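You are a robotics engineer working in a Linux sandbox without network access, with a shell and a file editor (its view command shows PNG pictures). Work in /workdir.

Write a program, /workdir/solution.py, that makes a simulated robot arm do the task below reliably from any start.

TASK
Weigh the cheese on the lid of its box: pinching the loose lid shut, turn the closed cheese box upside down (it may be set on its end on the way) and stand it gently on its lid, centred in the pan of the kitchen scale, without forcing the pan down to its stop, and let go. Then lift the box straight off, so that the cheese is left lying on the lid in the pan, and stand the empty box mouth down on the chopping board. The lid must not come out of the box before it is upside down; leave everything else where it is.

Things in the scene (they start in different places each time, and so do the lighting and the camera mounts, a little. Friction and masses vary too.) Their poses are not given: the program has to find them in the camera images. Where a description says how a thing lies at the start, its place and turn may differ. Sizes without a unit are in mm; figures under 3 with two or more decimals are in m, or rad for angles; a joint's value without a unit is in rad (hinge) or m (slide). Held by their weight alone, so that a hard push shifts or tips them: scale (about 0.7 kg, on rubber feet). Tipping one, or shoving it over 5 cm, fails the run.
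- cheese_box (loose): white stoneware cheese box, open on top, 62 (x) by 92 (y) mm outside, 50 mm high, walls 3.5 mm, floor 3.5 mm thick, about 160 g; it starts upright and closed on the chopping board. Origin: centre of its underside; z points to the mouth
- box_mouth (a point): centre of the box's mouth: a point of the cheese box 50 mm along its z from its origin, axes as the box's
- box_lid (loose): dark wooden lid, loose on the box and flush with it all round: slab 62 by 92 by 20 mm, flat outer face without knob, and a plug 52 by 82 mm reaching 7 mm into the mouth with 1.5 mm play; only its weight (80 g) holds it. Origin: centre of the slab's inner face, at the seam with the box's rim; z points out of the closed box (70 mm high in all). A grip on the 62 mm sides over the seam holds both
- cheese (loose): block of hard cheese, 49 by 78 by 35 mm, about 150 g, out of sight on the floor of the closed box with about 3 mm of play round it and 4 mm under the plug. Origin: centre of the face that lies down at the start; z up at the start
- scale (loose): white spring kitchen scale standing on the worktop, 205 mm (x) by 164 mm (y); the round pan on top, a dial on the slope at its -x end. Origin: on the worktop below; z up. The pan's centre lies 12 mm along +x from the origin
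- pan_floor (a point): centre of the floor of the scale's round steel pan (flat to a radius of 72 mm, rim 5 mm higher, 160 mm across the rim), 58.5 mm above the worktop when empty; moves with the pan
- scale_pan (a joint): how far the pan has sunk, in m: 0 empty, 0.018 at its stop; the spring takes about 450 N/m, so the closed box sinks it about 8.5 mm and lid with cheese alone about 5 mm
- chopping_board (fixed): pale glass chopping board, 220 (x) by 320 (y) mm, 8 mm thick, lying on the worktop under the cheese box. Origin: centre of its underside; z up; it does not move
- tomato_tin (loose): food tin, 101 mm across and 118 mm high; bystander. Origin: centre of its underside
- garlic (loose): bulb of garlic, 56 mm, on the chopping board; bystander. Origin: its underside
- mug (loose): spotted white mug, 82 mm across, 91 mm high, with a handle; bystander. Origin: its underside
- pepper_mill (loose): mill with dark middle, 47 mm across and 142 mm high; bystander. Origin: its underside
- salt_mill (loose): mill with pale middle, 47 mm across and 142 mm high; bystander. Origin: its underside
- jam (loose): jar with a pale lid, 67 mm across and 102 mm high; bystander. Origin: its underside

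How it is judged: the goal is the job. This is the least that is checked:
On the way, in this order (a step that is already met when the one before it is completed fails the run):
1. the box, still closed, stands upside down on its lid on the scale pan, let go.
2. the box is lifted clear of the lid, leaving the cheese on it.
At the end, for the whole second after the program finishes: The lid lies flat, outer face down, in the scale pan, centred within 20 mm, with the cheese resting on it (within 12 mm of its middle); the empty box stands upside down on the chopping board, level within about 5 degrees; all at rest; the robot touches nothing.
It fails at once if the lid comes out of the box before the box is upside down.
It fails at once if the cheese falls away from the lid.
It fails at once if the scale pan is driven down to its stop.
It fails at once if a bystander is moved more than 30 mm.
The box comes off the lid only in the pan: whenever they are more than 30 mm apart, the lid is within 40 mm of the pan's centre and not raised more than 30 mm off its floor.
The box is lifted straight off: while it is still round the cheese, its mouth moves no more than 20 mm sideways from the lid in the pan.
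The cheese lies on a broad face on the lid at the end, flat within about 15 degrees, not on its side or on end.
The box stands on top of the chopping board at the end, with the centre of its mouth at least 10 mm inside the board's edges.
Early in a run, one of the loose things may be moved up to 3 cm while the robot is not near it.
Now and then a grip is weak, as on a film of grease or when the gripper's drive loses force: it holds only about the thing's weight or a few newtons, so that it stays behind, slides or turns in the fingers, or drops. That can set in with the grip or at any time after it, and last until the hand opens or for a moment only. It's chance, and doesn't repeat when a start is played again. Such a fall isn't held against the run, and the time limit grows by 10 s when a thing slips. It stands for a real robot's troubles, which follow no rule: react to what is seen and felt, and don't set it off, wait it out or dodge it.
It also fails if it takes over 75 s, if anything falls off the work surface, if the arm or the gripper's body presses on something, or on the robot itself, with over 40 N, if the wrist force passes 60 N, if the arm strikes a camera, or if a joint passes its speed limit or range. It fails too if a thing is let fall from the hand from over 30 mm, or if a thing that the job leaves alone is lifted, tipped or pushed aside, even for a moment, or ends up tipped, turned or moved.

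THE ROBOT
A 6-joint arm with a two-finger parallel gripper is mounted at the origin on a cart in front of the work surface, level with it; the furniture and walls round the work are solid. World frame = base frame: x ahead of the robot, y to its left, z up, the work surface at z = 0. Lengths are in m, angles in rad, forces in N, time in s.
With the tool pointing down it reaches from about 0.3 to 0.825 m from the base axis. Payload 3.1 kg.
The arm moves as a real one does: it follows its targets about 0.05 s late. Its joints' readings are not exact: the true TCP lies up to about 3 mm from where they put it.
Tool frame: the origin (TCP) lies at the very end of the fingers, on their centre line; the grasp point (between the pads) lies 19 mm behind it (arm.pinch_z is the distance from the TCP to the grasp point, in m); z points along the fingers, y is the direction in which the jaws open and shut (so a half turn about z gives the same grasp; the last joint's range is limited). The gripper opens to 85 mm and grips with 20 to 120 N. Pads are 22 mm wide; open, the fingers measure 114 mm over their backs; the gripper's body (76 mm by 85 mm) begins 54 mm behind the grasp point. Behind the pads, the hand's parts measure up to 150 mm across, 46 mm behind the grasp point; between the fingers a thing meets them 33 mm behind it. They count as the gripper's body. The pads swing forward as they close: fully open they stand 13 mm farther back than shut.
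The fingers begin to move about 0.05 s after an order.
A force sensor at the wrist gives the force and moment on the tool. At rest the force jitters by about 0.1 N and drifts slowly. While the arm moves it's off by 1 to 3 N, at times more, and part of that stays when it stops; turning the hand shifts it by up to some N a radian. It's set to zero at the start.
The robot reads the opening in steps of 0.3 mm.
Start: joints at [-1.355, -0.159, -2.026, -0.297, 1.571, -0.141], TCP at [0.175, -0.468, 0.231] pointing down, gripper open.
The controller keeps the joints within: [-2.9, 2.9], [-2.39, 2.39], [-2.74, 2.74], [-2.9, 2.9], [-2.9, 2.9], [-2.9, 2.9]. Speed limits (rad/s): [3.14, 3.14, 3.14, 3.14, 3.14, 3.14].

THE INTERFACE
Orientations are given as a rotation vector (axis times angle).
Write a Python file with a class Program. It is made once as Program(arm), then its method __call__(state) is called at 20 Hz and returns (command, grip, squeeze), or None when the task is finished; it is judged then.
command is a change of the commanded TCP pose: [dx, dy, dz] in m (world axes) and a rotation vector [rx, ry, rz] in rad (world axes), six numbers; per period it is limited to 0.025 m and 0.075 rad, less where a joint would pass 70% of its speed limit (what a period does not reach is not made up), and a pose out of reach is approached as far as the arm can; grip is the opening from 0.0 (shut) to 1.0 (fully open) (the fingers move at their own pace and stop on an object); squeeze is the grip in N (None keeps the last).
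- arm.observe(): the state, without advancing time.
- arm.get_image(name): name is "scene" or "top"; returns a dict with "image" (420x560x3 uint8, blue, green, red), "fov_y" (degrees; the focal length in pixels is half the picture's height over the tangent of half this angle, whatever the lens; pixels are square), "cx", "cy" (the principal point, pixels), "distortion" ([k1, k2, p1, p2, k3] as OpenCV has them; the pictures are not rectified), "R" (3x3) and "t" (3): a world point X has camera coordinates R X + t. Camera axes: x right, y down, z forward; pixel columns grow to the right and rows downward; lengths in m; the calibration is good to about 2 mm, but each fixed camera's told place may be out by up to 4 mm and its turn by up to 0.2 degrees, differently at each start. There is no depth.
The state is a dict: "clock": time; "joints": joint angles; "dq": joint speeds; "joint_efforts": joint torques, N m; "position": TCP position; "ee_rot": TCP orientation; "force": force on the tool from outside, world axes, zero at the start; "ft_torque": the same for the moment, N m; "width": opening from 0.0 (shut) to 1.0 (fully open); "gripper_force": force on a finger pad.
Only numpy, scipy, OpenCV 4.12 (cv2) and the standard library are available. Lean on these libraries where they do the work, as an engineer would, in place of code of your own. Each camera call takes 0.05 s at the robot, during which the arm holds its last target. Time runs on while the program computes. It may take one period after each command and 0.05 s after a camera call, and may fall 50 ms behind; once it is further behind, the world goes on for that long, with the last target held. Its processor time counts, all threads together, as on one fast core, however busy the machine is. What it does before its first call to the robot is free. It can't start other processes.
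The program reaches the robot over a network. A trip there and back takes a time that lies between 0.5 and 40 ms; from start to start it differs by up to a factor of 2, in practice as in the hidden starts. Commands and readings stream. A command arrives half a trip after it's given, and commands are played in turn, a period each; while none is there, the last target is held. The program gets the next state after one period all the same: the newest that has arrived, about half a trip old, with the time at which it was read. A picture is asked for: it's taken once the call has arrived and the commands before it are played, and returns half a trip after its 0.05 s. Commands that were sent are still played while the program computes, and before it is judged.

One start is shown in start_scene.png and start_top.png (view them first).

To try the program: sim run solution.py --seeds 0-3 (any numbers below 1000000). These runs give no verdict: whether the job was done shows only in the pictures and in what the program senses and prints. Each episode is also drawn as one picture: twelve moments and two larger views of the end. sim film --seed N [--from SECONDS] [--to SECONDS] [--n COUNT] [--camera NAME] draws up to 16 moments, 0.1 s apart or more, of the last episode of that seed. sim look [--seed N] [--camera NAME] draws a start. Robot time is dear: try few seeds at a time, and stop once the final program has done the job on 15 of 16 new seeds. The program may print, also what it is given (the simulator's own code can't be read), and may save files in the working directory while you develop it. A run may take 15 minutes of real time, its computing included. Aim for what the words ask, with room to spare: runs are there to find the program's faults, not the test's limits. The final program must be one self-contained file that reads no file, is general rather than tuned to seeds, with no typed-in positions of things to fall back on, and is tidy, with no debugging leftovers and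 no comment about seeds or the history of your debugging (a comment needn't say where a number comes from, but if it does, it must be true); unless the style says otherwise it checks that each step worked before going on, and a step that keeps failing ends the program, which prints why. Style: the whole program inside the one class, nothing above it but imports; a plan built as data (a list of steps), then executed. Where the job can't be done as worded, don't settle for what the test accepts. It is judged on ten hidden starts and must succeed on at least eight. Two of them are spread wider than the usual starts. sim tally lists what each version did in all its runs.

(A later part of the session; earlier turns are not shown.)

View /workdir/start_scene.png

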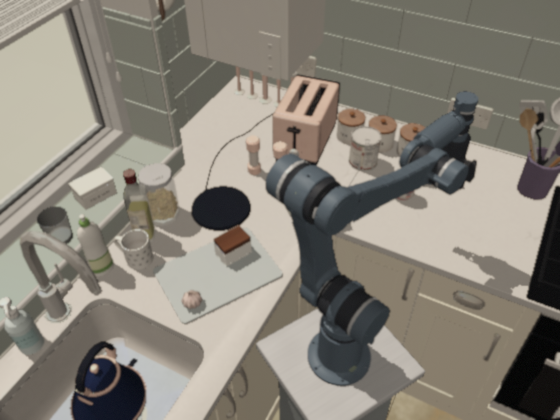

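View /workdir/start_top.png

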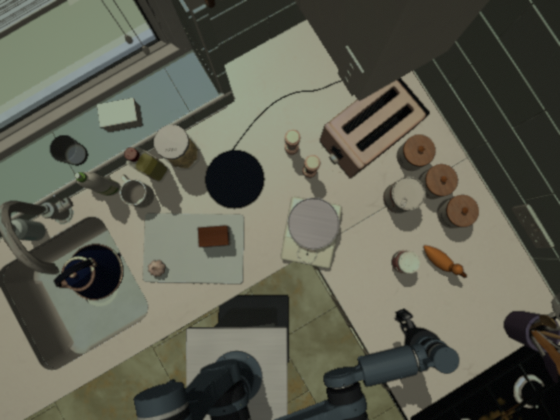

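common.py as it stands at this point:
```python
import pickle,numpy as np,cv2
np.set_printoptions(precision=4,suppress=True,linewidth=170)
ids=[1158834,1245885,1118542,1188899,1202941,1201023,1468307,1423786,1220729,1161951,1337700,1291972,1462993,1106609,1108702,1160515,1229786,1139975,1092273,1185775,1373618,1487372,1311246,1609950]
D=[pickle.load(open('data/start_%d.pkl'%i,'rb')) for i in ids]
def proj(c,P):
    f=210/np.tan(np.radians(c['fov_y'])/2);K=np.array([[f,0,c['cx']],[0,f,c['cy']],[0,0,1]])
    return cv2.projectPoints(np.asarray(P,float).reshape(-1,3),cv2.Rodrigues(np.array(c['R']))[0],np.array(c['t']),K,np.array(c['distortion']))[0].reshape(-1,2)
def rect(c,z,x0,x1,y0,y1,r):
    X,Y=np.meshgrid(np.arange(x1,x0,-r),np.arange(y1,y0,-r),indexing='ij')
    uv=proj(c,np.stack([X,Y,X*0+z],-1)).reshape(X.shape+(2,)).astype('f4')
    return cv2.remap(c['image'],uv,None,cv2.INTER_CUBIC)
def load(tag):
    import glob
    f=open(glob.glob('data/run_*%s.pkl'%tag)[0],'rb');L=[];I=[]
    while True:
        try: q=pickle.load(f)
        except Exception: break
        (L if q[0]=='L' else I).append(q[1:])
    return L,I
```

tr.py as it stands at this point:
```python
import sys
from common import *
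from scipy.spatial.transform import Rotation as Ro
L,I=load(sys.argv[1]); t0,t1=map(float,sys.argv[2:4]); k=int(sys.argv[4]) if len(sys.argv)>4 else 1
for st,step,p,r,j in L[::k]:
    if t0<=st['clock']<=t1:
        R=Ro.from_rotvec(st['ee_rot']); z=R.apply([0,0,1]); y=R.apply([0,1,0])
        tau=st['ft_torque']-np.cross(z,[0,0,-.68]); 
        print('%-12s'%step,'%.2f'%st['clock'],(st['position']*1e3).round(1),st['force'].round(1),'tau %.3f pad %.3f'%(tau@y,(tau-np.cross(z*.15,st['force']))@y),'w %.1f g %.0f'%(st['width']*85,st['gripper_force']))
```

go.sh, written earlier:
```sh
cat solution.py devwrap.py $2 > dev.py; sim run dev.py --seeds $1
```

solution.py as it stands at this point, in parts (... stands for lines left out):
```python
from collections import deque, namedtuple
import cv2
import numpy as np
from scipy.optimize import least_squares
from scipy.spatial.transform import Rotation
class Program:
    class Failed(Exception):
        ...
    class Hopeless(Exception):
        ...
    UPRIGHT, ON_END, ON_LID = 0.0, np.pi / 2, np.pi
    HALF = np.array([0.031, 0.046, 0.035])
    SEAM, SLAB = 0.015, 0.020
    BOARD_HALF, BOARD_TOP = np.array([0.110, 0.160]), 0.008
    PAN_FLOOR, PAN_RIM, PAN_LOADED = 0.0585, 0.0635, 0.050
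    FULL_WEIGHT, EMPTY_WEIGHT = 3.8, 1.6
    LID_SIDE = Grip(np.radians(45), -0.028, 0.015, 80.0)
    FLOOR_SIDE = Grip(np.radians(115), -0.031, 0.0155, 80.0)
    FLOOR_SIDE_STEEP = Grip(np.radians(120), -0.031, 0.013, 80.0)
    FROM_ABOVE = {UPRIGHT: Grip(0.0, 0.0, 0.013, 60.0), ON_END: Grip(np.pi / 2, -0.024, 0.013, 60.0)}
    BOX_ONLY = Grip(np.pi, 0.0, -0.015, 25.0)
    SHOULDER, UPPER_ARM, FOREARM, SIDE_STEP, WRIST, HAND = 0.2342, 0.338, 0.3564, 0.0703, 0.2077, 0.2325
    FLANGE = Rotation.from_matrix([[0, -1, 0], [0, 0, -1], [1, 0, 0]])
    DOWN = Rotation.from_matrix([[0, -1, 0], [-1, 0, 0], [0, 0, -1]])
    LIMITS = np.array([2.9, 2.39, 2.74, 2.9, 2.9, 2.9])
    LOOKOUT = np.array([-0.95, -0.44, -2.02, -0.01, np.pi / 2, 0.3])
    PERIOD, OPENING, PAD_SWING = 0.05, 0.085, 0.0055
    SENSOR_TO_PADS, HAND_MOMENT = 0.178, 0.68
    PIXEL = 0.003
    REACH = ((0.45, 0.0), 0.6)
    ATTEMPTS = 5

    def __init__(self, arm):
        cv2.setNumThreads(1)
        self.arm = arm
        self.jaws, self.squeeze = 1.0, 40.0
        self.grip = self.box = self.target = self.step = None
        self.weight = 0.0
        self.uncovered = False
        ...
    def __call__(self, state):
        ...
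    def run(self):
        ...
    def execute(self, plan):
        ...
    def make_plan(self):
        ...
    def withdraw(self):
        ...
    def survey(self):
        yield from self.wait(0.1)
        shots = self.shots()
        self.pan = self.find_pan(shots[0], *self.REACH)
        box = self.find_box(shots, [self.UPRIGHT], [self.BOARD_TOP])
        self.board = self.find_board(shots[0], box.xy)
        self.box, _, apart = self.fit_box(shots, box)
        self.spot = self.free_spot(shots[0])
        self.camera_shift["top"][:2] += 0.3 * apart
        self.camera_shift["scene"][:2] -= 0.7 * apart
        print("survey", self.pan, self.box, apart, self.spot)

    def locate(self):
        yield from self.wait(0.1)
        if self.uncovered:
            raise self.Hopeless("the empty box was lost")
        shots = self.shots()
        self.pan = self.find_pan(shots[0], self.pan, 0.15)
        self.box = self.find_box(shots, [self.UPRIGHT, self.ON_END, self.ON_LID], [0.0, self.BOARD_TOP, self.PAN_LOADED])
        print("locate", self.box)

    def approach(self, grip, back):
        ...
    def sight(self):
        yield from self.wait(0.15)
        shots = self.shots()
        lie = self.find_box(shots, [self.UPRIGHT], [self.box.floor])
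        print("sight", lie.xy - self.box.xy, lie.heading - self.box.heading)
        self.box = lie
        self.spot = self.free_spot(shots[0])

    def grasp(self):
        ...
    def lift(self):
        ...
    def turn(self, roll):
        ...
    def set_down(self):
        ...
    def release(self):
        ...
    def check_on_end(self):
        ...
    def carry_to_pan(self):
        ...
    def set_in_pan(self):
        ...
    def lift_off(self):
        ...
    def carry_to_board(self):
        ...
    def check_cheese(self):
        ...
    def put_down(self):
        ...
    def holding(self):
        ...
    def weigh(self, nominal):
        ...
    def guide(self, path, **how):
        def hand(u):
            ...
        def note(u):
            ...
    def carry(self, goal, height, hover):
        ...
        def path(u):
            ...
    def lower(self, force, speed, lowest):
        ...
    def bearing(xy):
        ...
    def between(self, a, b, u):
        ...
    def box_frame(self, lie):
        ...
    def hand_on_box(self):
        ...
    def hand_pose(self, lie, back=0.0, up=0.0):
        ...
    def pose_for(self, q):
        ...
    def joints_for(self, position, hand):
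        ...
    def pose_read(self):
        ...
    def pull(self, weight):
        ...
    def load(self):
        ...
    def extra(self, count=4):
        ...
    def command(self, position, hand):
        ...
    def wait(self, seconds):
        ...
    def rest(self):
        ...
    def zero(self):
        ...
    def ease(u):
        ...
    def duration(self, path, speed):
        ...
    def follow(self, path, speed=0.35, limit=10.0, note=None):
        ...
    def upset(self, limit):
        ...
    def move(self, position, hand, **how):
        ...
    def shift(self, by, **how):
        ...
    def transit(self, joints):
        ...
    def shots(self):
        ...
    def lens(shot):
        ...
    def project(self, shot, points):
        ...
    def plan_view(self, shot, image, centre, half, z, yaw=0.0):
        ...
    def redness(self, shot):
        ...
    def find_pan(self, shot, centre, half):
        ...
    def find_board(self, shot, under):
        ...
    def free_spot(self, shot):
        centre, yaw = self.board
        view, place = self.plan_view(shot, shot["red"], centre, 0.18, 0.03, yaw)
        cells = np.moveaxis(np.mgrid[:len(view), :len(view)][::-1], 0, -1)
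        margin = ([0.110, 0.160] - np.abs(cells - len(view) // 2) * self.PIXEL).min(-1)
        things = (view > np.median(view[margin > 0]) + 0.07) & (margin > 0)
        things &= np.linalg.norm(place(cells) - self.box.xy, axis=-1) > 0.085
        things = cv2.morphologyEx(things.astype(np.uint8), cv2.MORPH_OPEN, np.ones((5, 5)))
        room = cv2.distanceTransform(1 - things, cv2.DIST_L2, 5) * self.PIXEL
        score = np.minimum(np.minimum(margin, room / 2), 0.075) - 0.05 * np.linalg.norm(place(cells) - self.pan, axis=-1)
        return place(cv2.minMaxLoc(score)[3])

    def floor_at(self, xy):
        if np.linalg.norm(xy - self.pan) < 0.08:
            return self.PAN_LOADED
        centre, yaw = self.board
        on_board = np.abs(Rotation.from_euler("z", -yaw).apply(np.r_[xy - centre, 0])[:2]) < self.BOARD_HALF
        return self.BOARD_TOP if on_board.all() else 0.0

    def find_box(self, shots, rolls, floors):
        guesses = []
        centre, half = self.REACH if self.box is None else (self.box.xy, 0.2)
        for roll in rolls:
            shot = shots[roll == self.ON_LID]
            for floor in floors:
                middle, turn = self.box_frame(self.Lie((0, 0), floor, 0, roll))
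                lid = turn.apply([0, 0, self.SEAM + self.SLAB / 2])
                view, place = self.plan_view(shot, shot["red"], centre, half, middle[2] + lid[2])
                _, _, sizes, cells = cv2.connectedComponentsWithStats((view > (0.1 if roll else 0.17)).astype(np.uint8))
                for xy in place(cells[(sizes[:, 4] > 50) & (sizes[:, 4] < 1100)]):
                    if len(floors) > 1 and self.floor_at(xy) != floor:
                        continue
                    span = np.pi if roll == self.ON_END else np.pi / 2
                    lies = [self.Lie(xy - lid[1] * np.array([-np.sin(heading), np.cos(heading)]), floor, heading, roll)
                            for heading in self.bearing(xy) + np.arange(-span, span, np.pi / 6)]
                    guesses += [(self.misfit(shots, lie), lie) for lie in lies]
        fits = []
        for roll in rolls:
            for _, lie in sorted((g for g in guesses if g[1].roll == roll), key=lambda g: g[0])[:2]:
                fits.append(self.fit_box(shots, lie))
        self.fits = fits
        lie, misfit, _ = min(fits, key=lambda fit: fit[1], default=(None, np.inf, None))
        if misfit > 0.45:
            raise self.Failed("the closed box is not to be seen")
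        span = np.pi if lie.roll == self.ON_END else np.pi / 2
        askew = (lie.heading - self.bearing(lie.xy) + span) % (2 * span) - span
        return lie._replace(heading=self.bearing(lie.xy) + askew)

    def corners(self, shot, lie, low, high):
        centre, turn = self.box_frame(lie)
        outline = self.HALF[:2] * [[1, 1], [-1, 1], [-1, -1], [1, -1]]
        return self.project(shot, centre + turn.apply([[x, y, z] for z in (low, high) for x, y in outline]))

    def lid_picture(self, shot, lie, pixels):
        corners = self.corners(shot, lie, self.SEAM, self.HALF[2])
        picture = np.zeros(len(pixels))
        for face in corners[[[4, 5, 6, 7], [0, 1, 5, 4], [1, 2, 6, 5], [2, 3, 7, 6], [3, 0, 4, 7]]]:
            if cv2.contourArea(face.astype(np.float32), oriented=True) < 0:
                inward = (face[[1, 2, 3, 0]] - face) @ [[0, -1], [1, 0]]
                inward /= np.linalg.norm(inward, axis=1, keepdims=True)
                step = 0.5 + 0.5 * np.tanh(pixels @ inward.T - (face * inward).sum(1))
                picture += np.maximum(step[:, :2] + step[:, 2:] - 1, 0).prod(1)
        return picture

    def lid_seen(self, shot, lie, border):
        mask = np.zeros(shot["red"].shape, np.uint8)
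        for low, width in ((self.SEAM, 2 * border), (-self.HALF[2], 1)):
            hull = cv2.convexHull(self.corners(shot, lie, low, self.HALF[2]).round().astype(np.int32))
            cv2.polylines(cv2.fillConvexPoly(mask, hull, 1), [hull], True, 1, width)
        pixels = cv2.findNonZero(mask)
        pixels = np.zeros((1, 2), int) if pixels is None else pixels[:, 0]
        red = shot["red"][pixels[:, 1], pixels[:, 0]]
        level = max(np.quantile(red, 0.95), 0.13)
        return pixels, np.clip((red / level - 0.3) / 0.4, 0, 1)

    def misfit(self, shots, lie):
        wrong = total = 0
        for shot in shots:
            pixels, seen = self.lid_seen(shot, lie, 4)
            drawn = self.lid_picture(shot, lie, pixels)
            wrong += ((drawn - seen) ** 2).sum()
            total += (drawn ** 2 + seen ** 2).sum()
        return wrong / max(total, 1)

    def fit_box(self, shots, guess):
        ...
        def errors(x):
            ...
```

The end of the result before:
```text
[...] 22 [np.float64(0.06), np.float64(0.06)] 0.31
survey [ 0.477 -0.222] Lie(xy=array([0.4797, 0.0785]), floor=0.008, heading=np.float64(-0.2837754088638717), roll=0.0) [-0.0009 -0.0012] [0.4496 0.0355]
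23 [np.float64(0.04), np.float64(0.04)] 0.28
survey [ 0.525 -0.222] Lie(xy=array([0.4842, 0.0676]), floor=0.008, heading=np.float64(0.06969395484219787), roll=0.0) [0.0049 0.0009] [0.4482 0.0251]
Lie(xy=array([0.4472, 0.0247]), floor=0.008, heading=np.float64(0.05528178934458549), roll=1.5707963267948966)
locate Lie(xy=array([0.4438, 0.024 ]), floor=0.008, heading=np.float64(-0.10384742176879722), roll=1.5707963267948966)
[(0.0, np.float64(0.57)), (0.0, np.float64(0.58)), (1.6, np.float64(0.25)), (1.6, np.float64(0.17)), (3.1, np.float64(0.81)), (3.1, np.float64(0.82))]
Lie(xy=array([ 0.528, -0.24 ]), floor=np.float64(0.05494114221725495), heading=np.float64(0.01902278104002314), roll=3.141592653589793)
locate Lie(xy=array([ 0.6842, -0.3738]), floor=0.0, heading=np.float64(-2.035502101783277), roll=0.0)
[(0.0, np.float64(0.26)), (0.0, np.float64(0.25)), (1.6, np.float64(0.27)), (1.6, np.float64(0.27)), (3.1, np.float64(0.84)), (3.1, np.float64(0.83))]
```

```bash
cd /workdir; cat > exp2.py <<'E'
class Program(Program):
    def peek(s):
        yield from s.withdraw(); yield from s.wait(.1); s.shots()
    def make_plan(s):
        p=super().make_plan()
        p.insert(p.index(("check_on_end",))+1,("peek",))
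        p.insert(p.index(("set_in_pan",))+2,("peek",))
        return p
E
time sh go.sh 2,5,6,23 exp2.py
```

```text
seed 2: ran (50.28 s, 0.32 s of it while the program computed)
  peaks (forces smoothed over 0.04 s; joint_speed as a share of its limit): {'wrist_N': 5.84, 'joint_speed': 0.59}
  printed:
    tag 1118542_5
    survey [ 0.492 -0.195] Lie(xy=array([0.4602, 0.0584]), floor=0.008, heading=np.float64(-0.36648544018058815), roll=0.0) [ 0.0017 -0.0053] [0.434  0.0273]
    sight [-0.0001 -0.0001] 0.0007817941368782888
    grasp 60.8655737704918 87.37886130809784 [ 0.0344 -0.0369  0.4471 -0.0057  0.0488 -0.0024] [-0.0009 -0.0014  0.0001]
    weigh [-0.1573  0.1497 -3.8876 -0.5262  0.1991 -0.0027]
    weight 3.6835331872537873
    hover [-0.1988  0.1771  0.0872  0.0029  0.0022  0.003 ]
    down [-0.7355  0.1381  5.1915 -0.544  -0.0227 -0.0874] 0.0030926332163300763
    on end [0.0003 0.0035] -0.03629629093666146 0.09344581930999094 cam says 0.006604591110802104
    grasp 60.8655737704918 88.90779645647854 [-0.132  -0.4311  3.315   0.1184  0.1134 -0.0025] [0.0019 0.0006 0.0003]
    weigh [-0.032  -0.1255 -3.7869 -0.1704 -0.015  -0.0071]
    weight 3.410215334555799
    hover [-0.2662 -0.207  -0.1363  0.0436  0.0108 -0.0026]
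    pan [ 0.37    0.2707  2.6563 -0.4074  0.005   0.0384] 0.003464951983704022
    grasp 61.45081967213114 31.8655988574028 [-0.1365 -0.097   1.0778 -0.0004 -0.0343 -0.0067] [0.0016 0.0004 0.0002]
    weigh [-0.1956  0.0555 -1.6845 -0.0099 -0.0026 -0.0117]
    weight 1.6850589707759631
    alarm carry_to_board 40.575 [-0.2396  3.2397  0.3896  0.32   -0.0066 -0.0042]
    hover [-0.0931 -0.0111 -0.0851 -0.0101 -0.0067 -0.0016]
    down [-1.0374  0.1559  6.4897  0.0188  0.3502 -0.0065] -0.00046015427526008637
    Done.
seed 5: ran (49.93 s, 0.41 s of it while the program computed)
  peaks (forces smoothed over 0.04 s; joint_speed as a share of its limit): {'wrist_N': 7.47, 'joint_speed': 0.58}
  printed:
    tag 1201023_3
    survey [ 0.495 -0.354] Lie(xy=array([0.4544, 0.0513]), floor=0.008, heading=np.float64(-0.3683074060901031), roll=0.0) [-0.008  -0.0014] [0.4543 0.0484]
    sight [-0. -0.] 0.005485578183479167
    grasp 60.8655737704918 86.46419763565063 [ 0.145  -0.165   1.8421  0.166  -0.0316 -0.0003] [-0.0009 -0.0014  0.0001]
    weigh [-0.1171  0.1018 -4.0256 -0.5593  0.2244  0.0106]
    weight 3.9280589276345004
    hover [-0.0489  0.9135 -0.1334  0.0235 -0.0049  0.0594]
    down [-0.8375  0.918   6.0966 -0.6309 -0.0868 -0.0201] 0.005761925455068817
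    on end [ 0.0008 -0.0007] -0.03131752076980518 0.10913857013312861 cam says 0.00495716256325113
    grasp 60.8655737704918 87.76828131186818 [-0.0096 -0.2488  3.1565  0.1091  0.164   0.0187] [0.0018 0.0005 0.0004]
    weigh [-0.2475 -0.2119 -3.694  -0.1834 -0.0048  0.0184]
    weight 3.473523068387421
    hover [-0.1691  0.7117 -0.9384  0.0947  0.0099  0.0615]
    pan [-0.0489  0.7498  1.2738 -0.3676  0.0307  0.1101] 0.005005227975426137
    grasp 61.45081967213114 32.69843637943268 [-0.1016  0.0066  0.5913 -0.0322 -0.0537  0.0103] [ 0.0013  0.0004 -0.0001]
    weigh [-0.1355 -0.0081 -1.7868 -0.0054  0.0149  0.0193]
    weight 1.7868652061694221
    hover [-0.246   0.1188  0.1334 -0.0061  0.0158  0.0161]
    down [-1.4447 -0.1212  9.1239  0.0791  0.5011  0.0135] -0.0009129829336503407
    Done.
seed 6: ran (49.49 s, 0.33 s of it while the program computed)
  peaks (forces smoothed over 0.04 s; joint_speed as a share of its limit): {'wrist_N': 6.85, 'joint_speed': 0.58}
  printed:
    tag 1468307_4
    survey [ 0.549 -0.228] Lie(xy=array([0.4907, 0.0458]), floor=0.008, heading=np.float64(-0.15372581215005685), roll=0.0) [-0.0092 -0.0013] [0.4458 0.0278]
    sight [ 0.0001 -0.0001] 0.0030978947720027017
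    grasp 60.8655737704918 86.62668764591217 [ 0.1225  0.0069  2.1452  0.2491 -0.0017  0.0191] [-0.0005 -0.0015  0.0004]
    weigh [ 0.1366 -0.4532 -4.0281 -0.602   0.0811  0.0163]
    weight 3.9533780181244844
    hover [-0.057  -0.3169 -0.431  -0.0481 -0.0145  0.0125]
    down [-0.9146 -0.2815  5.4837 -0.6484 -0.032  -0.0648] 0.007273581260122092
    on end [ 0.0019 -0.0019] -0.02381708983225512 0.07246985040708827 cam says 0.005266120521643719
    grasp 60.8655737704918 87.75247119179767 [ 0.0334 -0.5213  3.9538  0.1531  0.2044  0.0066] [0.0019 0.0005 0.0004]
    weigh [-0.4374 -0.2175 -3.7987 -0.1903 -0.0261  0.0177]
    weight 3.6045778234063994
    hover [-0.134  -0.3019 -0.6966 -0.0077 -0.0241  0.0211]
    pan [ 0.1144 -0.5053  2.4222 -0.4921  0.0374  0.0757] 0.003700040137263265
    grasp 61.45081967213114 32.33806371688843 [-0.1898 -0.1191  0.9184 -0.0028 -0.0202  0.007 ] [ 0.0015  0.0004 -0.0003]
    weigh [ 0.0324 -0.3468 -1.4912 -0.0125  0.0044  0.0099]
    weight 1.4923048667328285
    alarm carry_to_board 39.6833 [ 0.5911  3.0977  0.6358  0.2881 -0.025   0.0038]
    hover [ 0.069  -0.2723 -0.0888 -0.0101  0.0044  0.0099]
    down [-0.8366 -0.0456  7.8742  0.0549  0.4454 -0.0009] -0.0012910620877589034
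    Done.
seed 23: ran (48.81 s, 0.29 s of it while the program computed)
  peaks (forces smoothed over 0.04 s; joint_speed as a share of its limit): {'wrist_N': 6.95, 'joint_speed': 0.59}
  printed:
    tag 1609950_2
    survey [ 0.477 -0.225] Lie(xy=array([0.4798, 0.0785]), floor=0.008, heading=np.float64(-0.28615302336904175), roll=0.0) [-0.0011 -0.0011] [0.4467 0.0357]
    sight [-0.  0.] -0.0012808856830587856
    grasp 60.8655737704918 86.39229834079742 [ 0.1301 -0.2358  2.6049  0.2504 -0.0473  0.0088] [-0.001  -0.0012  0.0001]
    weigh [ 0.2808  0.0658 -4.378  -0.6106  0.1761  0.0057]
    weight 4.157525183929238
    hover [ 0.1176  0.3426  0.1808 -0.0131 -0.0206  0.0052]
    down [-0.4729  0.2167  5.3844 -0.6102 -0.0796 -0.07  ] 0.007113464552962773
    on end [ 0.0001 -0.0026] -0.008872655137920057 0.1702885900348559 cam says 0.004541335356797861
    grasp 60.8655737704918 87.7619180414149 [-0.2533 -0.3409  3.9101  0.1538  0.1938 -0.0074] [0.0019 0.0005 0.0004]
    weigh [-0.3099  0.0812 -3.943  -0.2018 -0.0206 -0.0024]
    weight 3.777450747199737
    hover [-0.3439 -0.2247 -0.18    0.0294 -0.0003 -0.0177]
    pan [ 0.0598  0.3065  2.876  -0.4641  0.0511  0.0375] 0.004271152889114727
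    grasp 61.45081967213114 33.30349967814982 [-0.0812 -0.004   0.8742 -0.0205 -0.0808 -0.0004] [0.0014 0.0004 0.0001]
    weigh [-0.5548  0.3023 -1.4677  0.0035  0.0599 -0.0007]
    weight 1.466783900291214
    hover [-0.2513  0.3314  0.0788  0.0028 -0.0079  0.0036]
    down [-1.6411  0.2542  8.3983  0.0379  0.4905  0.0051] -0.0005307236500353384
    Done.
seed 2 drawn, picture: /workdir/pics/film_33_2.png
seed 5 drawn, picture: /workdir/pics/film_33_5.png
seed 6 drawn, picture: /workdir/pics/film_33_6.png
seed 23 drawn, picture: /workdir/pics/film_33_23.png
4 run

real	1m9.504s
user	0m0.026s
sys	0m0.015s
```

View /workdir/pics/film_33_5.png

```bash
cd /workdir; python3 -c "
from common import *
rows=[]
for tag in('_2','_3','_4','_5'):
    L,I=load(tag); row=[]
    pan=None
    for t,step,n,c,box in I:
        if step in('peek',):
            ctr=np.r_[box[0],box[1]+.04]; u,v=proj(c,ctr)[0].astype(int)
            row.append(cv2.resize(c['image'][v-32:v+32,u-32:u+32],None,fx=5,fy=5,interpolation=2))
            if box[3]>3: pan=ctr
        if step=='check_cheese':
            u,v=proj(c,(pan+np.r_[box[0],.03])/2)[0].astype(int)
            row.append(cv2.resize(c['image'][v-80:v+80,u-80:u+80],None,fx=2,fy=2,interpolation=2))
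    rows.append(np.hstack(row))
cv2.imwrite('m.png',np.vstack(rows))
"; python3 tr.py _5 39.5 42
```

View /workdir/m.png

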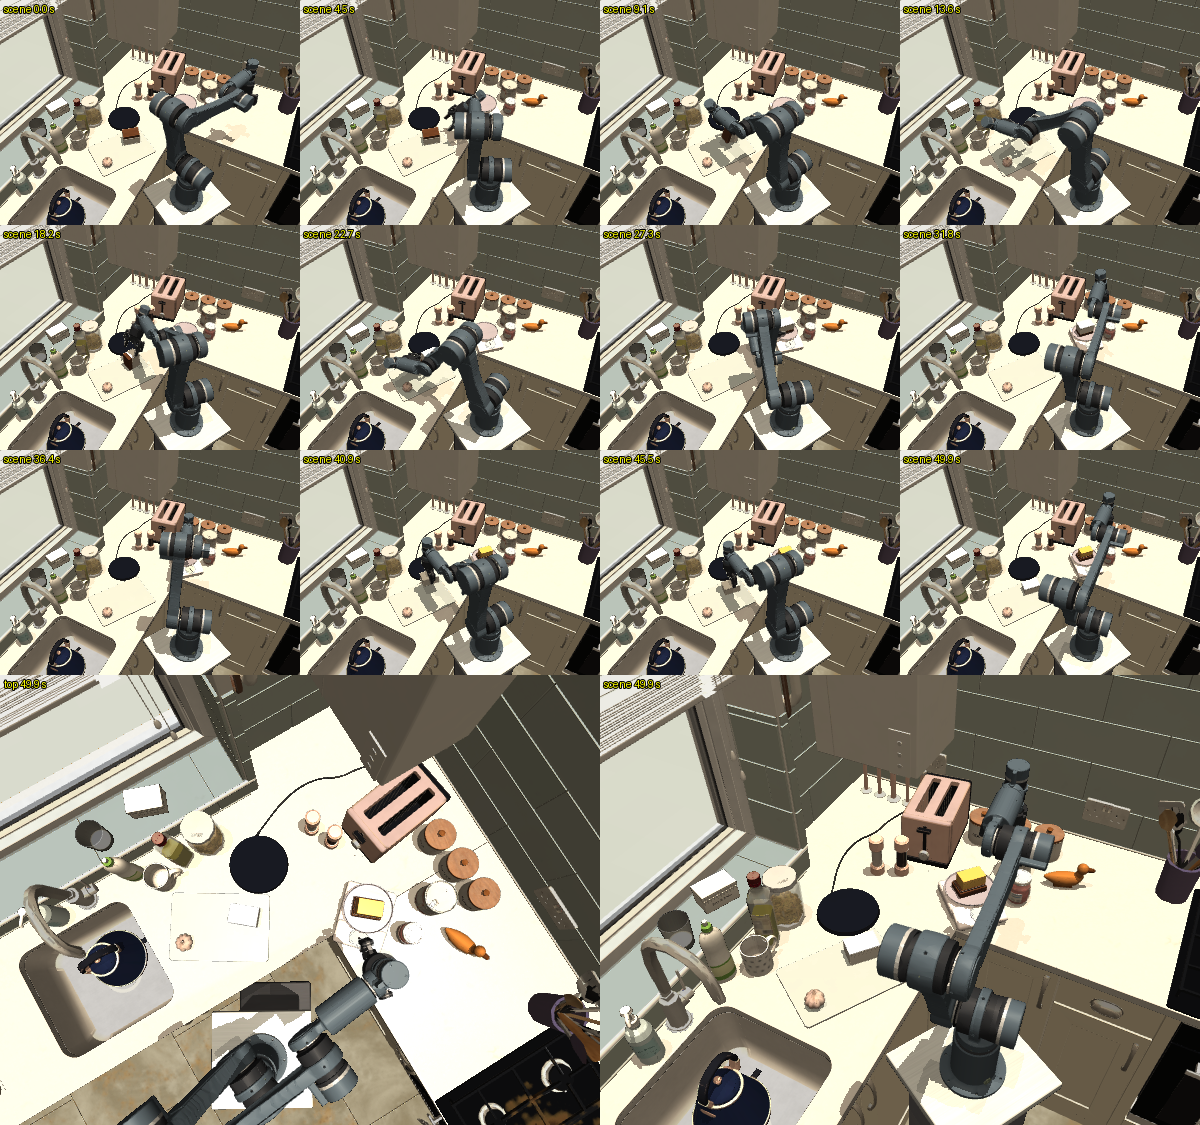

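```text
lift_off     39.52 [ 508.9 -182.4  142.6] [ 0.   0.3 -1.3] tau -0.005 pad 0.036 w 61.5 g 32
lift_off     39.58 [ 509.  -182.4  146.7] [-1.  -0.3 -1.2] tau -0.003 pad -0.034 w 61.5 g 32
carry_to_board 39.62 [ 509.  -182.4  149.6] [-0.1 -0.2 -0.9] tau 0.011 pad -0.022 w 61.5 g 32
carry_to_board 39.67 [ 509.  -182.4  151.3] [ 0.3 -0.5 -1.6] tau 0.006 pad -0.078 w 61.5 g 32
carry_to_board 39.73 [ 508.9 -182.3  151.6] [ 0.1 -0.1 -1.3] tau -0.009 pad -0.032 w 61.5 g 32
carry_to_board 39.77 [ 508.6 -182.2  151.1] [ 0.  0. -2.] tau -0.017 pad -0.011 w 61.5 g 32
carry_to_board 39.83 [ 508.7 -182.2  151.3] [-0.1 -0.  -1.5] tau -0.016 pad -0.018 w 61.5 g 32
carry_to_board 39.88 [ 508.6 -182.2  151.7] [-0.2 -0.  -2.3] tau 0.003 pad 0.001 w 61.5 g 32
carry_to_board 39.92 [ 508.8 -182.2  153.3] [ 0.2 -0.5 -1. ] tau 0.027 pad -0.049 w 61.5 g 32
carry_to_board 39.98 [ 507.2 -181.3  154.3] [ 0.7 -0.4 -0.9] tau 0.042 pad -0.037 w 61.5 g 32
carry_to_board 40.02 [ 503.9 -178.1  153.4] [-1.  -2.9 -0.6] tau 0.150 pad -0.263 w 61.5 g 32
carry_to_board 40.08 [ 501.4 -167.9  152.4] [-1.6 -1.  -1. ] tau -0.055 pad -0.170 w 61.5 g 32
carry_to_board 40.12 [ 497.9 -157.   152.1] [ 0.3 -1.4 -1.7] tau 0.062 pad -0.156 w 61.5 g 32
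carry_to_board 40.17 [ 493.4 -144.7  152.2] [ 0.  -1.8 -3.8] tau 0.017 pad -0.247 w 61.5 g 32
carry_to_board 40.23 [ 488.5 -129.4  152.4] [ 0.1 -2.2 -1.4] tau 0.136 pad -0.200 w 61.5 g 32
carry_to_board 40.27 [ 483.1 -112.2  152.8] [-0.9 -0.3 -3. ] tau 0.093 pad 0.074 w 61.5 g 32
carry_to_board 40.33 [477.4 -93.4 153.5] [ 0.2 -0.2 -2.5] tau 0.029 pad 0.001 w 61.5 g 32
carry_to_board 40.38 [470.9 -73.6 153.8] [ 0.6 -0.  -1.1] tau 0.006 pad -0.013 w 61.5 g 32
carry_to_board 40.42 [464.2 -53.6 153.8] [ 0.9  1.1 -0.9] tau -0.022 pad 0.125 w 61.5 g 32
carry_to_board 40.48 [457.8 -33.9 154. ] [-1.1 -1.  -1.1] tau -0.033 pad -0.153 w 61.5 g 32
carry_to_board 40.52 [452.  -14.4 154.1] [-1.4  0.5 -0.7] tau -0.019 pad 0.093 w 61.5 g 32
carry_to_board 40.58 [447.    5.5 154.2] [ 0.8 11.9 -2.3] tau -1.247 pad 0.496 w 61.5 g 32
carry_to_board 40.62 [442.9  16.5 154.2] [ 0.6  0.5 -0.6] tau -0.000 pad 0.061 w 61.5 g 32
carry_to_board 40.67 [440.3  24.3 153.7] [-1.3  6.7 -1.5] tau -0.587 pad 0.437 w 61.5 g 32
carry_to_board 40.73 [439.9  23.3 153.2] [ 0.2 -0.3 -1.7] tau 0.031 pad -0.018 w 61.5 g 32
carry_to_board 40.77 [439.7  21.9 153.1] [ 0.2 -0.2 -1.5] tau 0.037 pad 0.009 w 61.5 g 32
carry_to_board 40.83 [439.6  21.1 152.9] [ 0.2 -0.2 -1.3] tau 0.023 pad -0.017 w 61.5 g 32
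carry_to_board 40.88 [439.4  20.9 152.7] [ 0.1 -0.3 -1.7] tau 0.008 pad -0.037 w 61.5 g 32
carry_to_board 40.92 [439.2  20.9 152.5] [ 0.2  0.3 -1.7] tau 0.003 pad 0.040 w 61.5 g 32
carry_to_board 40.98 [439.1  20.8 152.3] [-0.2 -0.  -1.7] tau 0.000 pad -0.002 w 61.5 g 32
carry_to_board 41.02 [439.   20.7 152.1] [-0.   0.1 -1.9] tau 0.002 pad 0.024 w 61.5 g 32
carry_to_board 41.08 [438.8  20.6 152. ] [ 0.2 -0.2 -1.5] tau 0.002 pad -0.026 w 61.5 g 32
carry_to_board 41.12 [438.3  20.8 151.3] [ 0.4 -0.1 -0.8] tau 0.030 pad 0.004 w 61.5 g 32
carry_to_board 41.17 [437.   21.4 149.1] [-1.2 -0.1 -0.9] tau 0.019 pad 0.028 w 61.5 g 32
carry_to_board 41.23 [436.1  22.7 146. ] [-0.5 -0.5  0.1] tau 0.041 pad -0.021 w 61.5 g 32
carry_to_board 41.27 [436.   24.6 142. ] [ 0.2 -0.6  0.5] tau -0.035 pad -0.134 w 61.5 g 32
carry_to_board 41.33 [435.8  26.6 135.8] [ 0.5  0.6 -0.1] tau -0.028 pad 0.056 w 61.5 g 32
carry_to_board 41.38 [435.6  28.5 127.3] [-1.6 -0.3 -0.8] tau -0.026 pad -0.031 w 61.5 g 32
carry_to_board 41.42 [435.4  30.4 116.9] [-0.3 -0.8 -2.5] tau 0.004 pad -0.103 w 61.5 g 32
carry_to_board 41.48 [435.2  30.4 105.1] [ 0.3  0.5 -2.8] tau 0.041 pad 0.108 w 61.5 g 32
carry_to_board 41.52 [435.   29.8  92.8] [ 0.6 -2.9 -1.6] tau 0.021 pad -0.420 w 61.5 g 32
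carry_to_board 41.58 [434.6  29.7  80.8] [ 0.3 -2.2 -1.6] tau 0.020 pad -0.311 w 61.5 g 32
carry_to_board 41.62 [434.2  29.7  70.1] [ 1.4 -1.1 -2.7] tau 0.004 pad -0.193 w 61.5 g 32
carry_to_board 41.67 [433.9  29.7  61.2] [-0.4 -1.2 -2.7] tau -0.008 pad -0.172 w 61.5 g 32
carry_to_board 41.73 [433.7  29.7  54.8] [-1.2  0.3 -2.2] tau -0.014 pad 0.057 w 61.5 g 32
carry_to_board 41.77 [433.7  29.7  50.6] [-0.7  0.4 -3.3] tau -0.012 pad 0.059 w 61.5 g 32
carry_to_board 41.83 [434.   29.6  48.6] [-0.6 -0.5 -3.1] tau -0.019 pad -0.077 w 61.5 g 32
carry_to_board 41.88 [434.6  29.6  48.2] [-0.3 -0.1 -2.1] tau 0.001 pad -0.007 w 61.5 g 32
carry_to_board 41.92 [435.1  29.6  48.5] [ 0.   0.3 -1.5] tau 0.003 pad 0.046 w 61.5 g 32
carry_to_board 41.98 [435.7  29.6  48.7] [-0.1  0.4 -0.7] tau -0.021 pad 0.040 w 61.5 g 32
```

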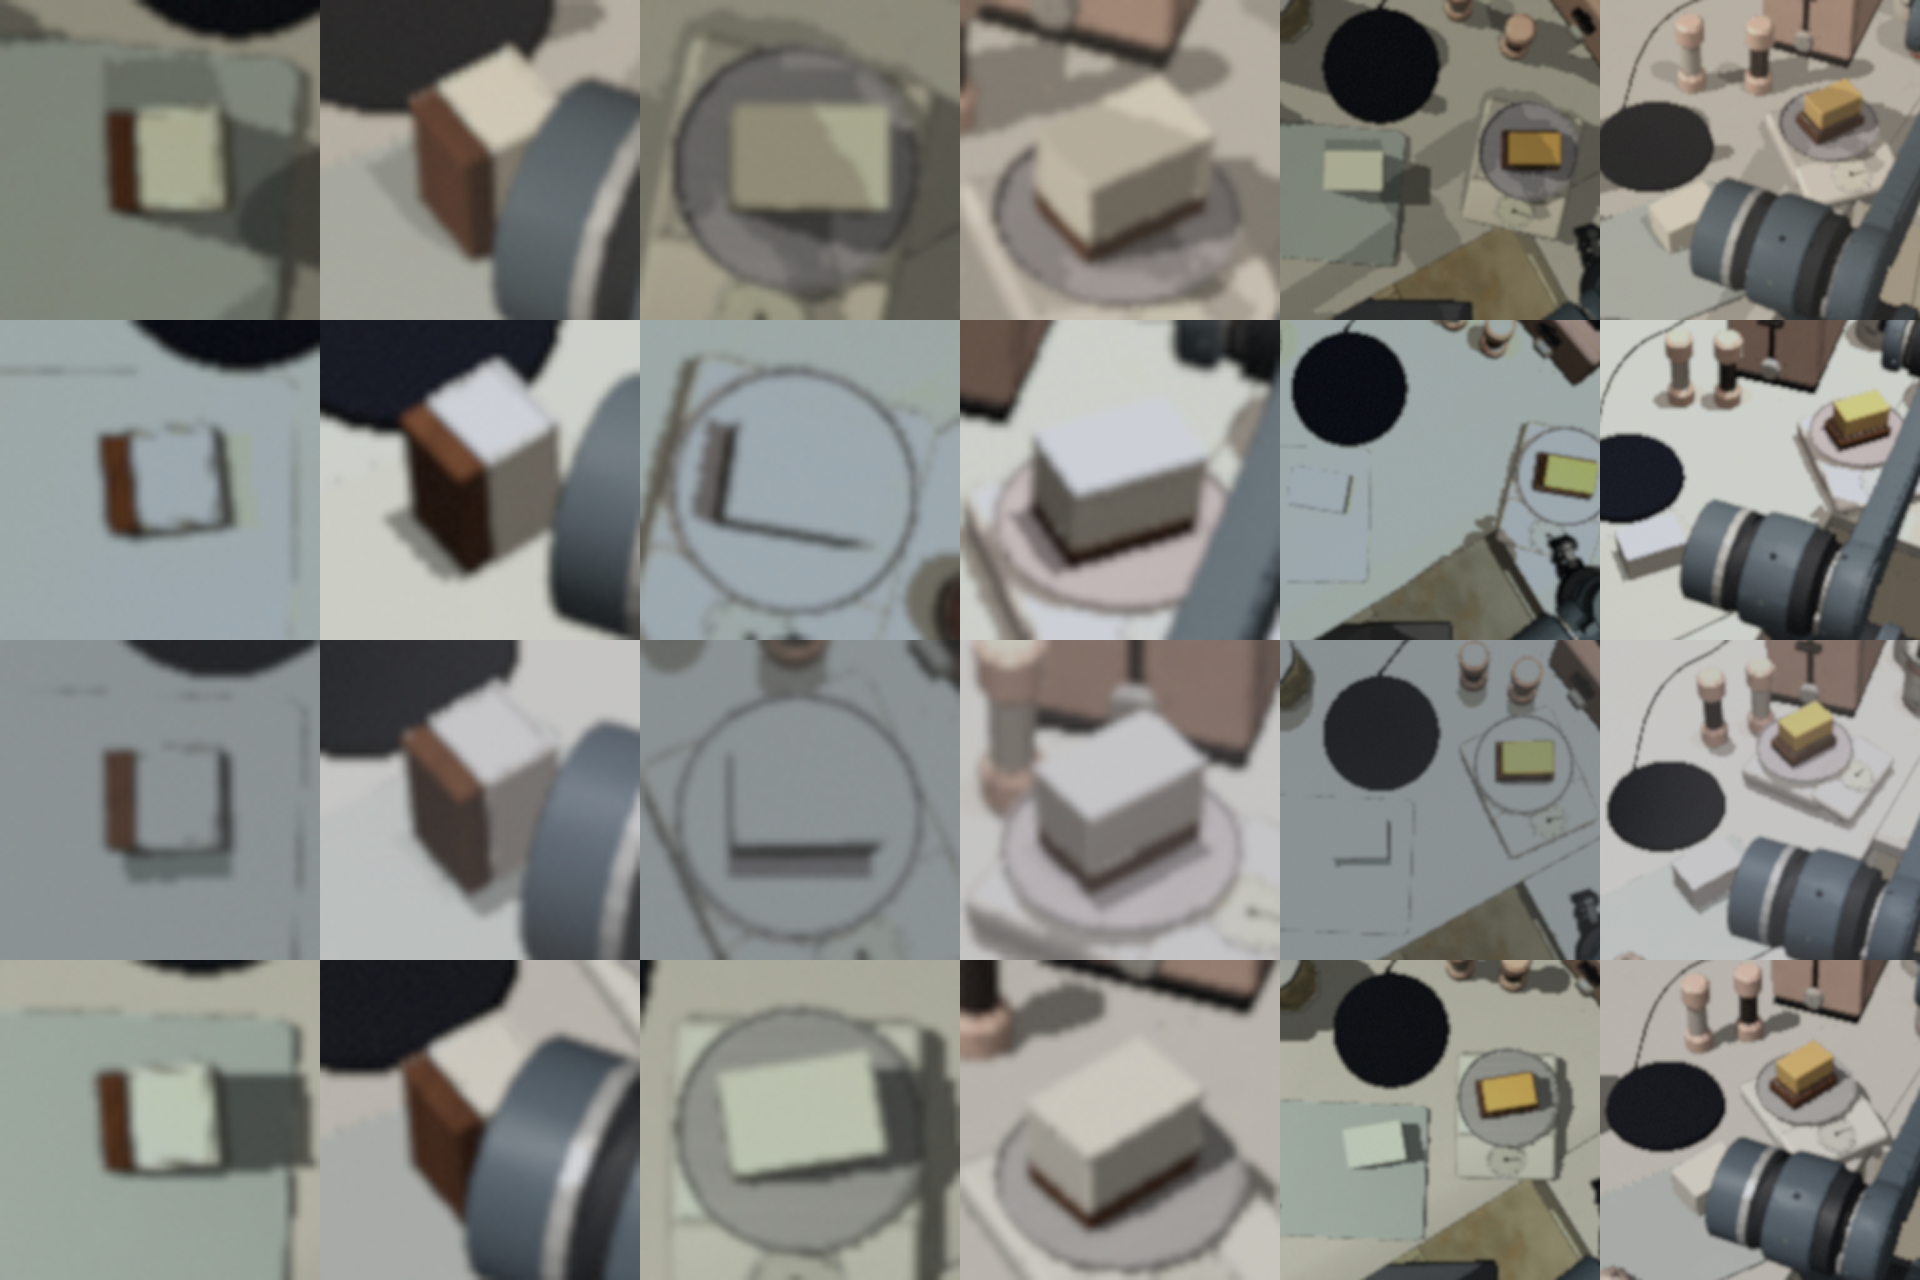

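```bash
cd /workdir; python3 -c "
from common import *
from solution import Program
class A: pinch_z=.0187
P=Program(A)
rows=[]
for tag in('_1','_2','_3','_4','_5'):
    L,I=load(tag); row=[]
    print(L[0][0]['position'],P.pose_for(np.array([-1.355, -0.159, -2.026, -0.297, 1.571, -0.141]))[0])
    t,step,n,c,box=[i for i in I if i[1] in('peek','snap')][-1]
    ctr=np.r_[box[0],box[1]+.04]; u,v=proj(c,ctr)[0].astype(int)
    r=P.redness(c); im=c['image'].astype('f4'); w=np.median(P.plan_view(c,im,(.45,0),.2,0)[0],(0,1)); b,g,rr=cv2.split(im/w)
    for m in (r*900,(rr-g)/(g+.02)*600, (rr-g)/(g+.02)/(g+.2)*400):
        row.append(cv2.resize(np.clip(m,0,255).astype('u1')[v-32:v+32,u-32:u+32],None,fx=5,fy=5,interpolation=0))
    rows.append(np.vstack(row))
cv2.imwrite('m.png',np.hstack(rows))
"
```

View /workdir/m.png

```text
[ 0.1743 -0.4644  0.226 ] [ 0.1748 -0.4687  0.2316]
[ 0.1743 -0.4644  0.226 ] [ 0.1748 -0.4687  0.2316]
[ 0.1743 -0.4644  0.226 ] [ 0.1748 -0.4687  0.2316]
[ 0.1743 -0.4644  0.226 ] [ 0.1748 -0.4687  0.2316]
[ 0.1743 -0.4644  0.226 ] [ 0.1748 -0.4687  0.2316]
```

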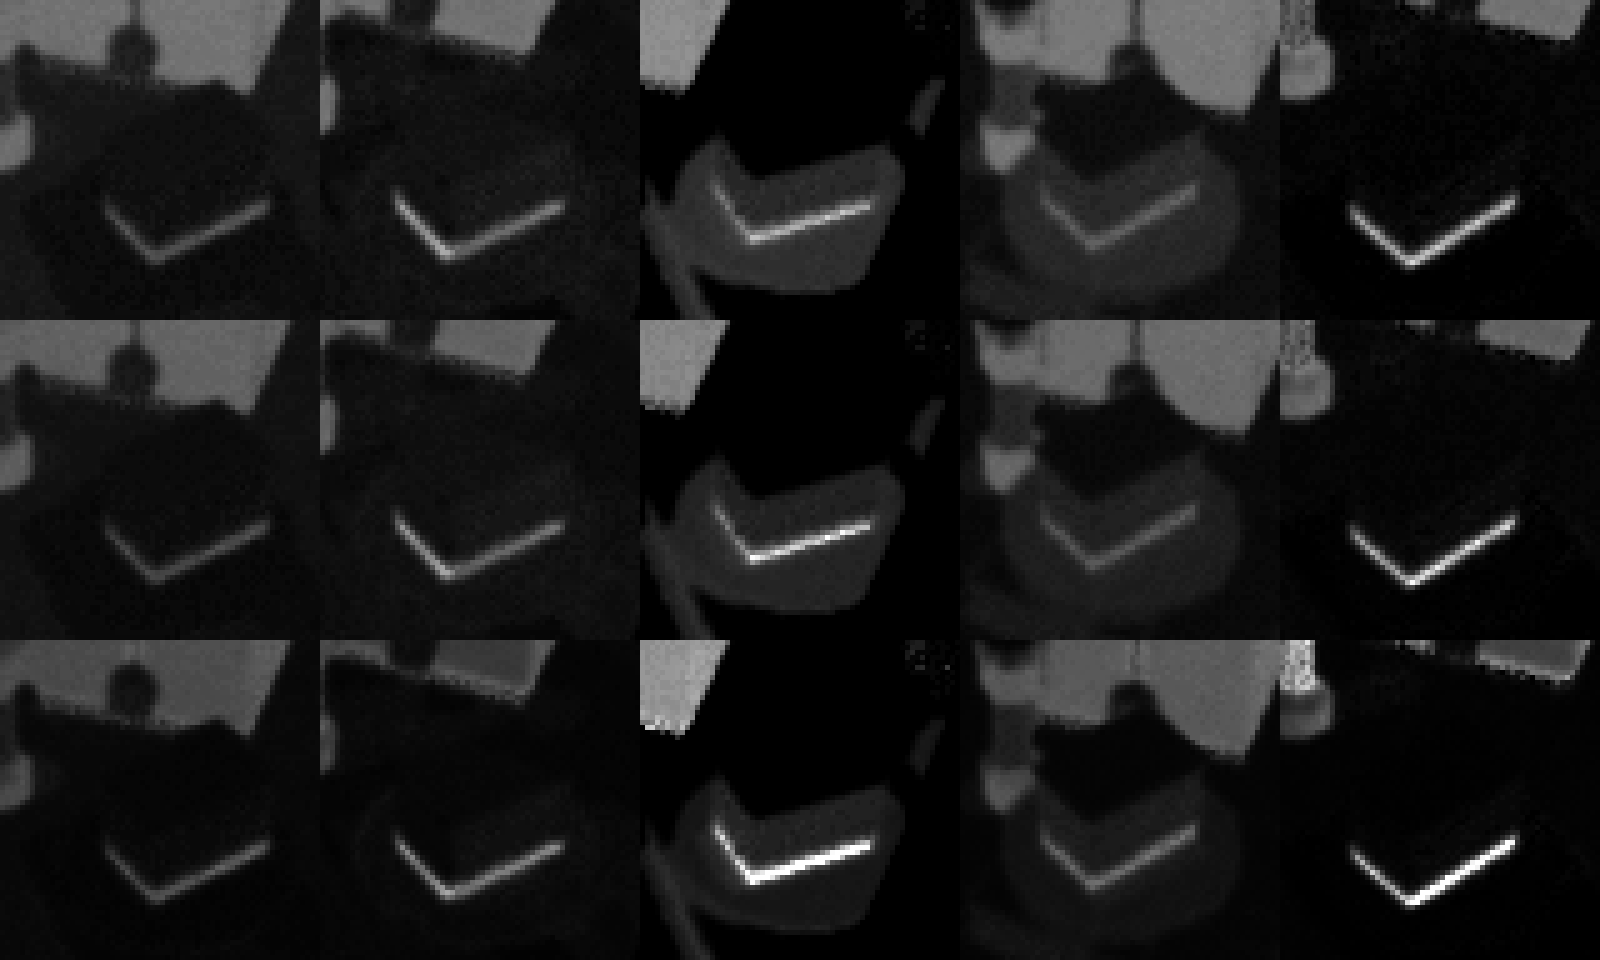

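```bash
cd /workdir; cat > edit2.py <<'EOF'
s=open('solution.py').read()
def cut(a,b,new):
    global s
    i=s.index(a); j=s.index(b,i) if b else len(s); s=s[:i]+new+s[j:]
cut("    def floor_at","    def corners",'''    def floor_at(self, xy):
        centre, yaw = self.board
        inside = np.abs((xy - centre) @ Rotation.from_euler("z", yaw).as_matrix()[:2, :2]) < self.BOARD_HALF
        in_pan = np.linalg.norm(xy - self.pan, axis=-1) < 0.08
        return np.where(in_pan, self.PAN_LOADED, self.BOARD_TOP * inside.all(-1))

    def find_box(self, shots, rolls, floors, centre, half):
        fits = []
        for roll in rolls:
            guesses = [guess for floor in floors
                       for guess in self.match_lid(shots, self.Lie(centre, floor, 0.0, roll), half, len(floors) > 1)]
            fits += [self.fit_box(shots, lie) for _, lie in sorted(guesses, key=lambda guess: -guess[0])[:2]]
        self.fits = fits
        lie, misfit, _ = min(fits, key=lambda fit: fit[1])
        if misfit > self.WORST_FIT:
            raise self.Failed("the closed box is not to be seen")
        span = np.pi if lie.roll == self.ON_END else np.pi / 2
        askew = (lie.heading - self.bearing(lie.xy) + span) % (2 * span) - span
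        return lie._replace(heading=self.bearing(lie.xy) + askew)

    def match_lid(self, shots, lie, half, check_floor):
        z = lie.floor + (0.06 if lie.roll != self.ON_LID else 0.01)
        size = 24
        offsets = self.PIXEL * (self.cells(2 * size + 1) - size)
        grid = np.dstack([lie.xy + offsets, np.full(offsets.shape[:2], z)])
        pixels = [self.project(shot, grid) for shot in shots]
        views, places = zip(*(self.plan_view(shot, shot["red"], lie.xy, half, z) for shot in shots))
        spots = places[0](self.cells(len(views[0]) - 2 * size) + size)
        allowed = self.floor_at(spots) == lie.floor if check_floor else True
        for heading in np.arange(0, 2 * np.pi if lie.roll == self.ON_END else np.pi, np.pi / 10):
            turned = lie._replace(heading=heading)
            lids = [self.lid_picture(shot, turned, at).reshape(grid.shape[:2]).astype(np.float32)
                    for shot, at in zip(shots, pixels)]
            score = sum(lid.sum() * cv2.matchTemplate(view, lid, cv2.TM_CCOEFF_NORMED) for view, lid in zip(views, lids))
            _, best, _, (col, row) = cv2.minMaxLoc(score * allowed / np.sum(lids))
            yield best, turned._replace(xy=spots[row, col])

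    @staticmethod
    def cells(count):
        return np.dstack(np.meshgrid(np.arange(count), np.arange(count)))

''')
cut("    def lid_seen","    def misfit",'''    def lid_seen(self, shot, lie, border):
        mask = np.zeros(shot["red"].shape, np.uint8)
        hull = cv2.convexHull(self.corners(shot, lie, self.SEAM, self.HALF[2]).round().astype(np.int32))
        cv2.polylines(cv2.fillConvexPoly(mask, hull, 1), [hull], True, 1, 2 * border)
        pixels = np.argwhere(mask)[:, ::-1]
        red, drawn = shot["red"][mask > 0], self.lid_picture(shot, lie, pixels)
        if drawn.sum() < 60:
            return pixels, drawn * 0 + (red > 0.2)
        ground = np.median(red[drawn < 0.1])
        contrast = max(np.quantile(red[drawn > 0.3], 0.6) - ground, 0.06)
        return pixels, np.clip(((red - ground) / contrast - 0.25) / 0.5, 0, 1)

''')
s=s.replace("    ATTEMPTS = 5\n","    ATTEMPTS = 5\n    WORST_FIT = 0.3\n")
s=s.replace("cells = np.moveaxis(np.mgrid[:len(view), :len(view)][::-1], 0, -1)","cells = self.cells(len(view))")
s=s.replace("self.find_box(shots, [self.UPRIGHT], [self.BOARD_TOP])","self.find_box(shots, [self.UPRIGHT], [self.BOARD_TOP], *self.REACH)")
s=s.replace("self.BOARD_TOP, self.PAN_LOADED])","self.BOARD_TOP, self.PAN_LOADED], self.box.xy, 0.22)")
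s=s.replace("[self.UPRIGHT], [self.box.floor])","[self.UPRIGHT], [self.box.floor], self.box.xy, 0.13)")
open('solution.py','w').write(s)
EOF
python3 edit2.py
cat > t3.py <<'E'
from common import *; from solution import Program; import time,sys,io,contextlib
class A:
    pinch_z=.0187
    def get_image(s,n): return s.d[n]
def quiet(g):
    with contextlib.redirect_stdout(io.StringIO()): list(g)
w=[]
for i,d in enumerate(D):
    a=A(); a.d=d; P=Program(a); t=time.time(); quiet(P.survey()); w.append(round(float(min(f[1] for f in P.fits)),2))
print(w,time.time()-t)
for tag in('_1','_2','_3','_4','_5'):
    L,I=load(tag); a=A(); a.d={'top':I[0][3],'scene':I[1][3]}; P=Program(a); quiet(P.survey())
    for k in range(2,len(I),2):
        if I[k][1] not in('peek','snap','sight'): continue
        a.d={'top':I[k][3],'scene':I[k+1][3]}; b=P.box=P.Lie(*I[k][4]); t=time.time()
        try: P.box=P.find_box(P.shots(),[0,np.pi/2,np.pi],[0,.008,.05],b.xy+[.02,.04],.22)
        except P.Failed as e: print(e)
        print(tag,I[k][1],round(b.roll,1),round(P.box.roll,1),P.box.floor,(P.box.xy-b.xy)*1e3,round(P.box.heading-b.heading,2),[round(float(f[1]),2) for f in P.fits],round(time.time()-t,2))
E
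python3 t3.py
```

```text
[0.05, 0.06, 0.04, 0.06, 0.05, 0.06, 0.06, 0.06, 0.08, 0.03, 0.05, 0.05, 0.06, 0.03, 0.06, 0.03, 0.06, 0.06, 0.05, 0.05, 0.05, 0.05, 0.05, 0.03] 0.31650471687316895
_1 sight 0.0 0 0.008 [1.0405 0.2475] 0.0 [0.04, 0.04, 0.3, 0.31, 0.48, 0.51] 0.28
_1 snap 1.6 1.6 0.008 [-2.258  -1.0832] -0.09 [0.31, 0.32, 0.06, 0.18, 0.47, 0.51] 0.27
the closed box is not to be seen
_1 snap 3.1 3.1 0.05494114221725495 [0. 0.] 0.0 [0.37, 0.36, 0.32, 0.32, 0.59, 0.31] 0.4
_1 snap 3.1 3.1 0.05 [ -2.8419 -10.4395] -0.05 [1.0, 1.0, 0.34, 0.31, 0.1, 0.22] 0.31
_2 sight 0.0 0 0.008 [-0.0548 -0.0926] 0.01 [0.03, 0.03, 0.32, 0.3, 0.38, 0.5] 0.26
_2 peek 1.6 1.6 0.008 [-1.4355 -3.7722] -0.09 [0.32, 0.33, 0.06, 0.06, 0.52, 0.48] 0.37
_2 peek 3.1 3.1 0.05 [ 0.3766 -0.0299] 0.0 [0.29, 0.29, 0.35, 0.35, 0.07, 0.18] 0.32
_3 sight 0.0 0 0.008 [-0.1039  0.0008] 0.01 [0.04, 0.04, 0.29, 0.3, 0.39, 0.54] 0.26
_3 peek 1.6 1.6 0.008 [-1.7784 -4.1023] -0.11 [0.42, 0.43, 0.07, 0.07, 0.54, 0.55] 0.27
_3 peek 3.1 3.1 0.05 [ 3.5608 -0.5669] -0.0 [0.43, 0.44, 0.23, 0.24, 0.07, 0.07] 0.3
_4 sight 0.0 0 0.008 [ 0.0402 -0.1444] 0.0 [0.03, 0.03, 0.33, 0.21, 0.42, 0.54] 0.25
_4 peek 1.6 1.6 0.008 [-0.0459 -5.2739] -0.07 [0.44, 0.43, 0.05, 0.17, 0.49, 0.52] 0.26
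_4 peek 3.1 3.1 0 [ 45.3618 -30.5203] 0.02 [0.74, 0.74, 0.29, 0.3, 0.1, 0.09] 0.29
_5 sight 0.0 0 0.008 [-0.1371 -0.0996] -0.0 [0.03, 0.03, 0.3, 0.29, 0.39, 0.44] 0.25
_5 peek 1.6 1.6 0.008 [-0.9565 -0.1042] -0.16 [0.42, 0.41, 0.11, 0.2, 0.51, 0.48] 0.28
_5 peek 3.1 3.1 0.05 [1.1216 3.9078] -0.01 [0.3, 0.3, 0.31, 0.31, 0.07, 0.07] 0.33
```

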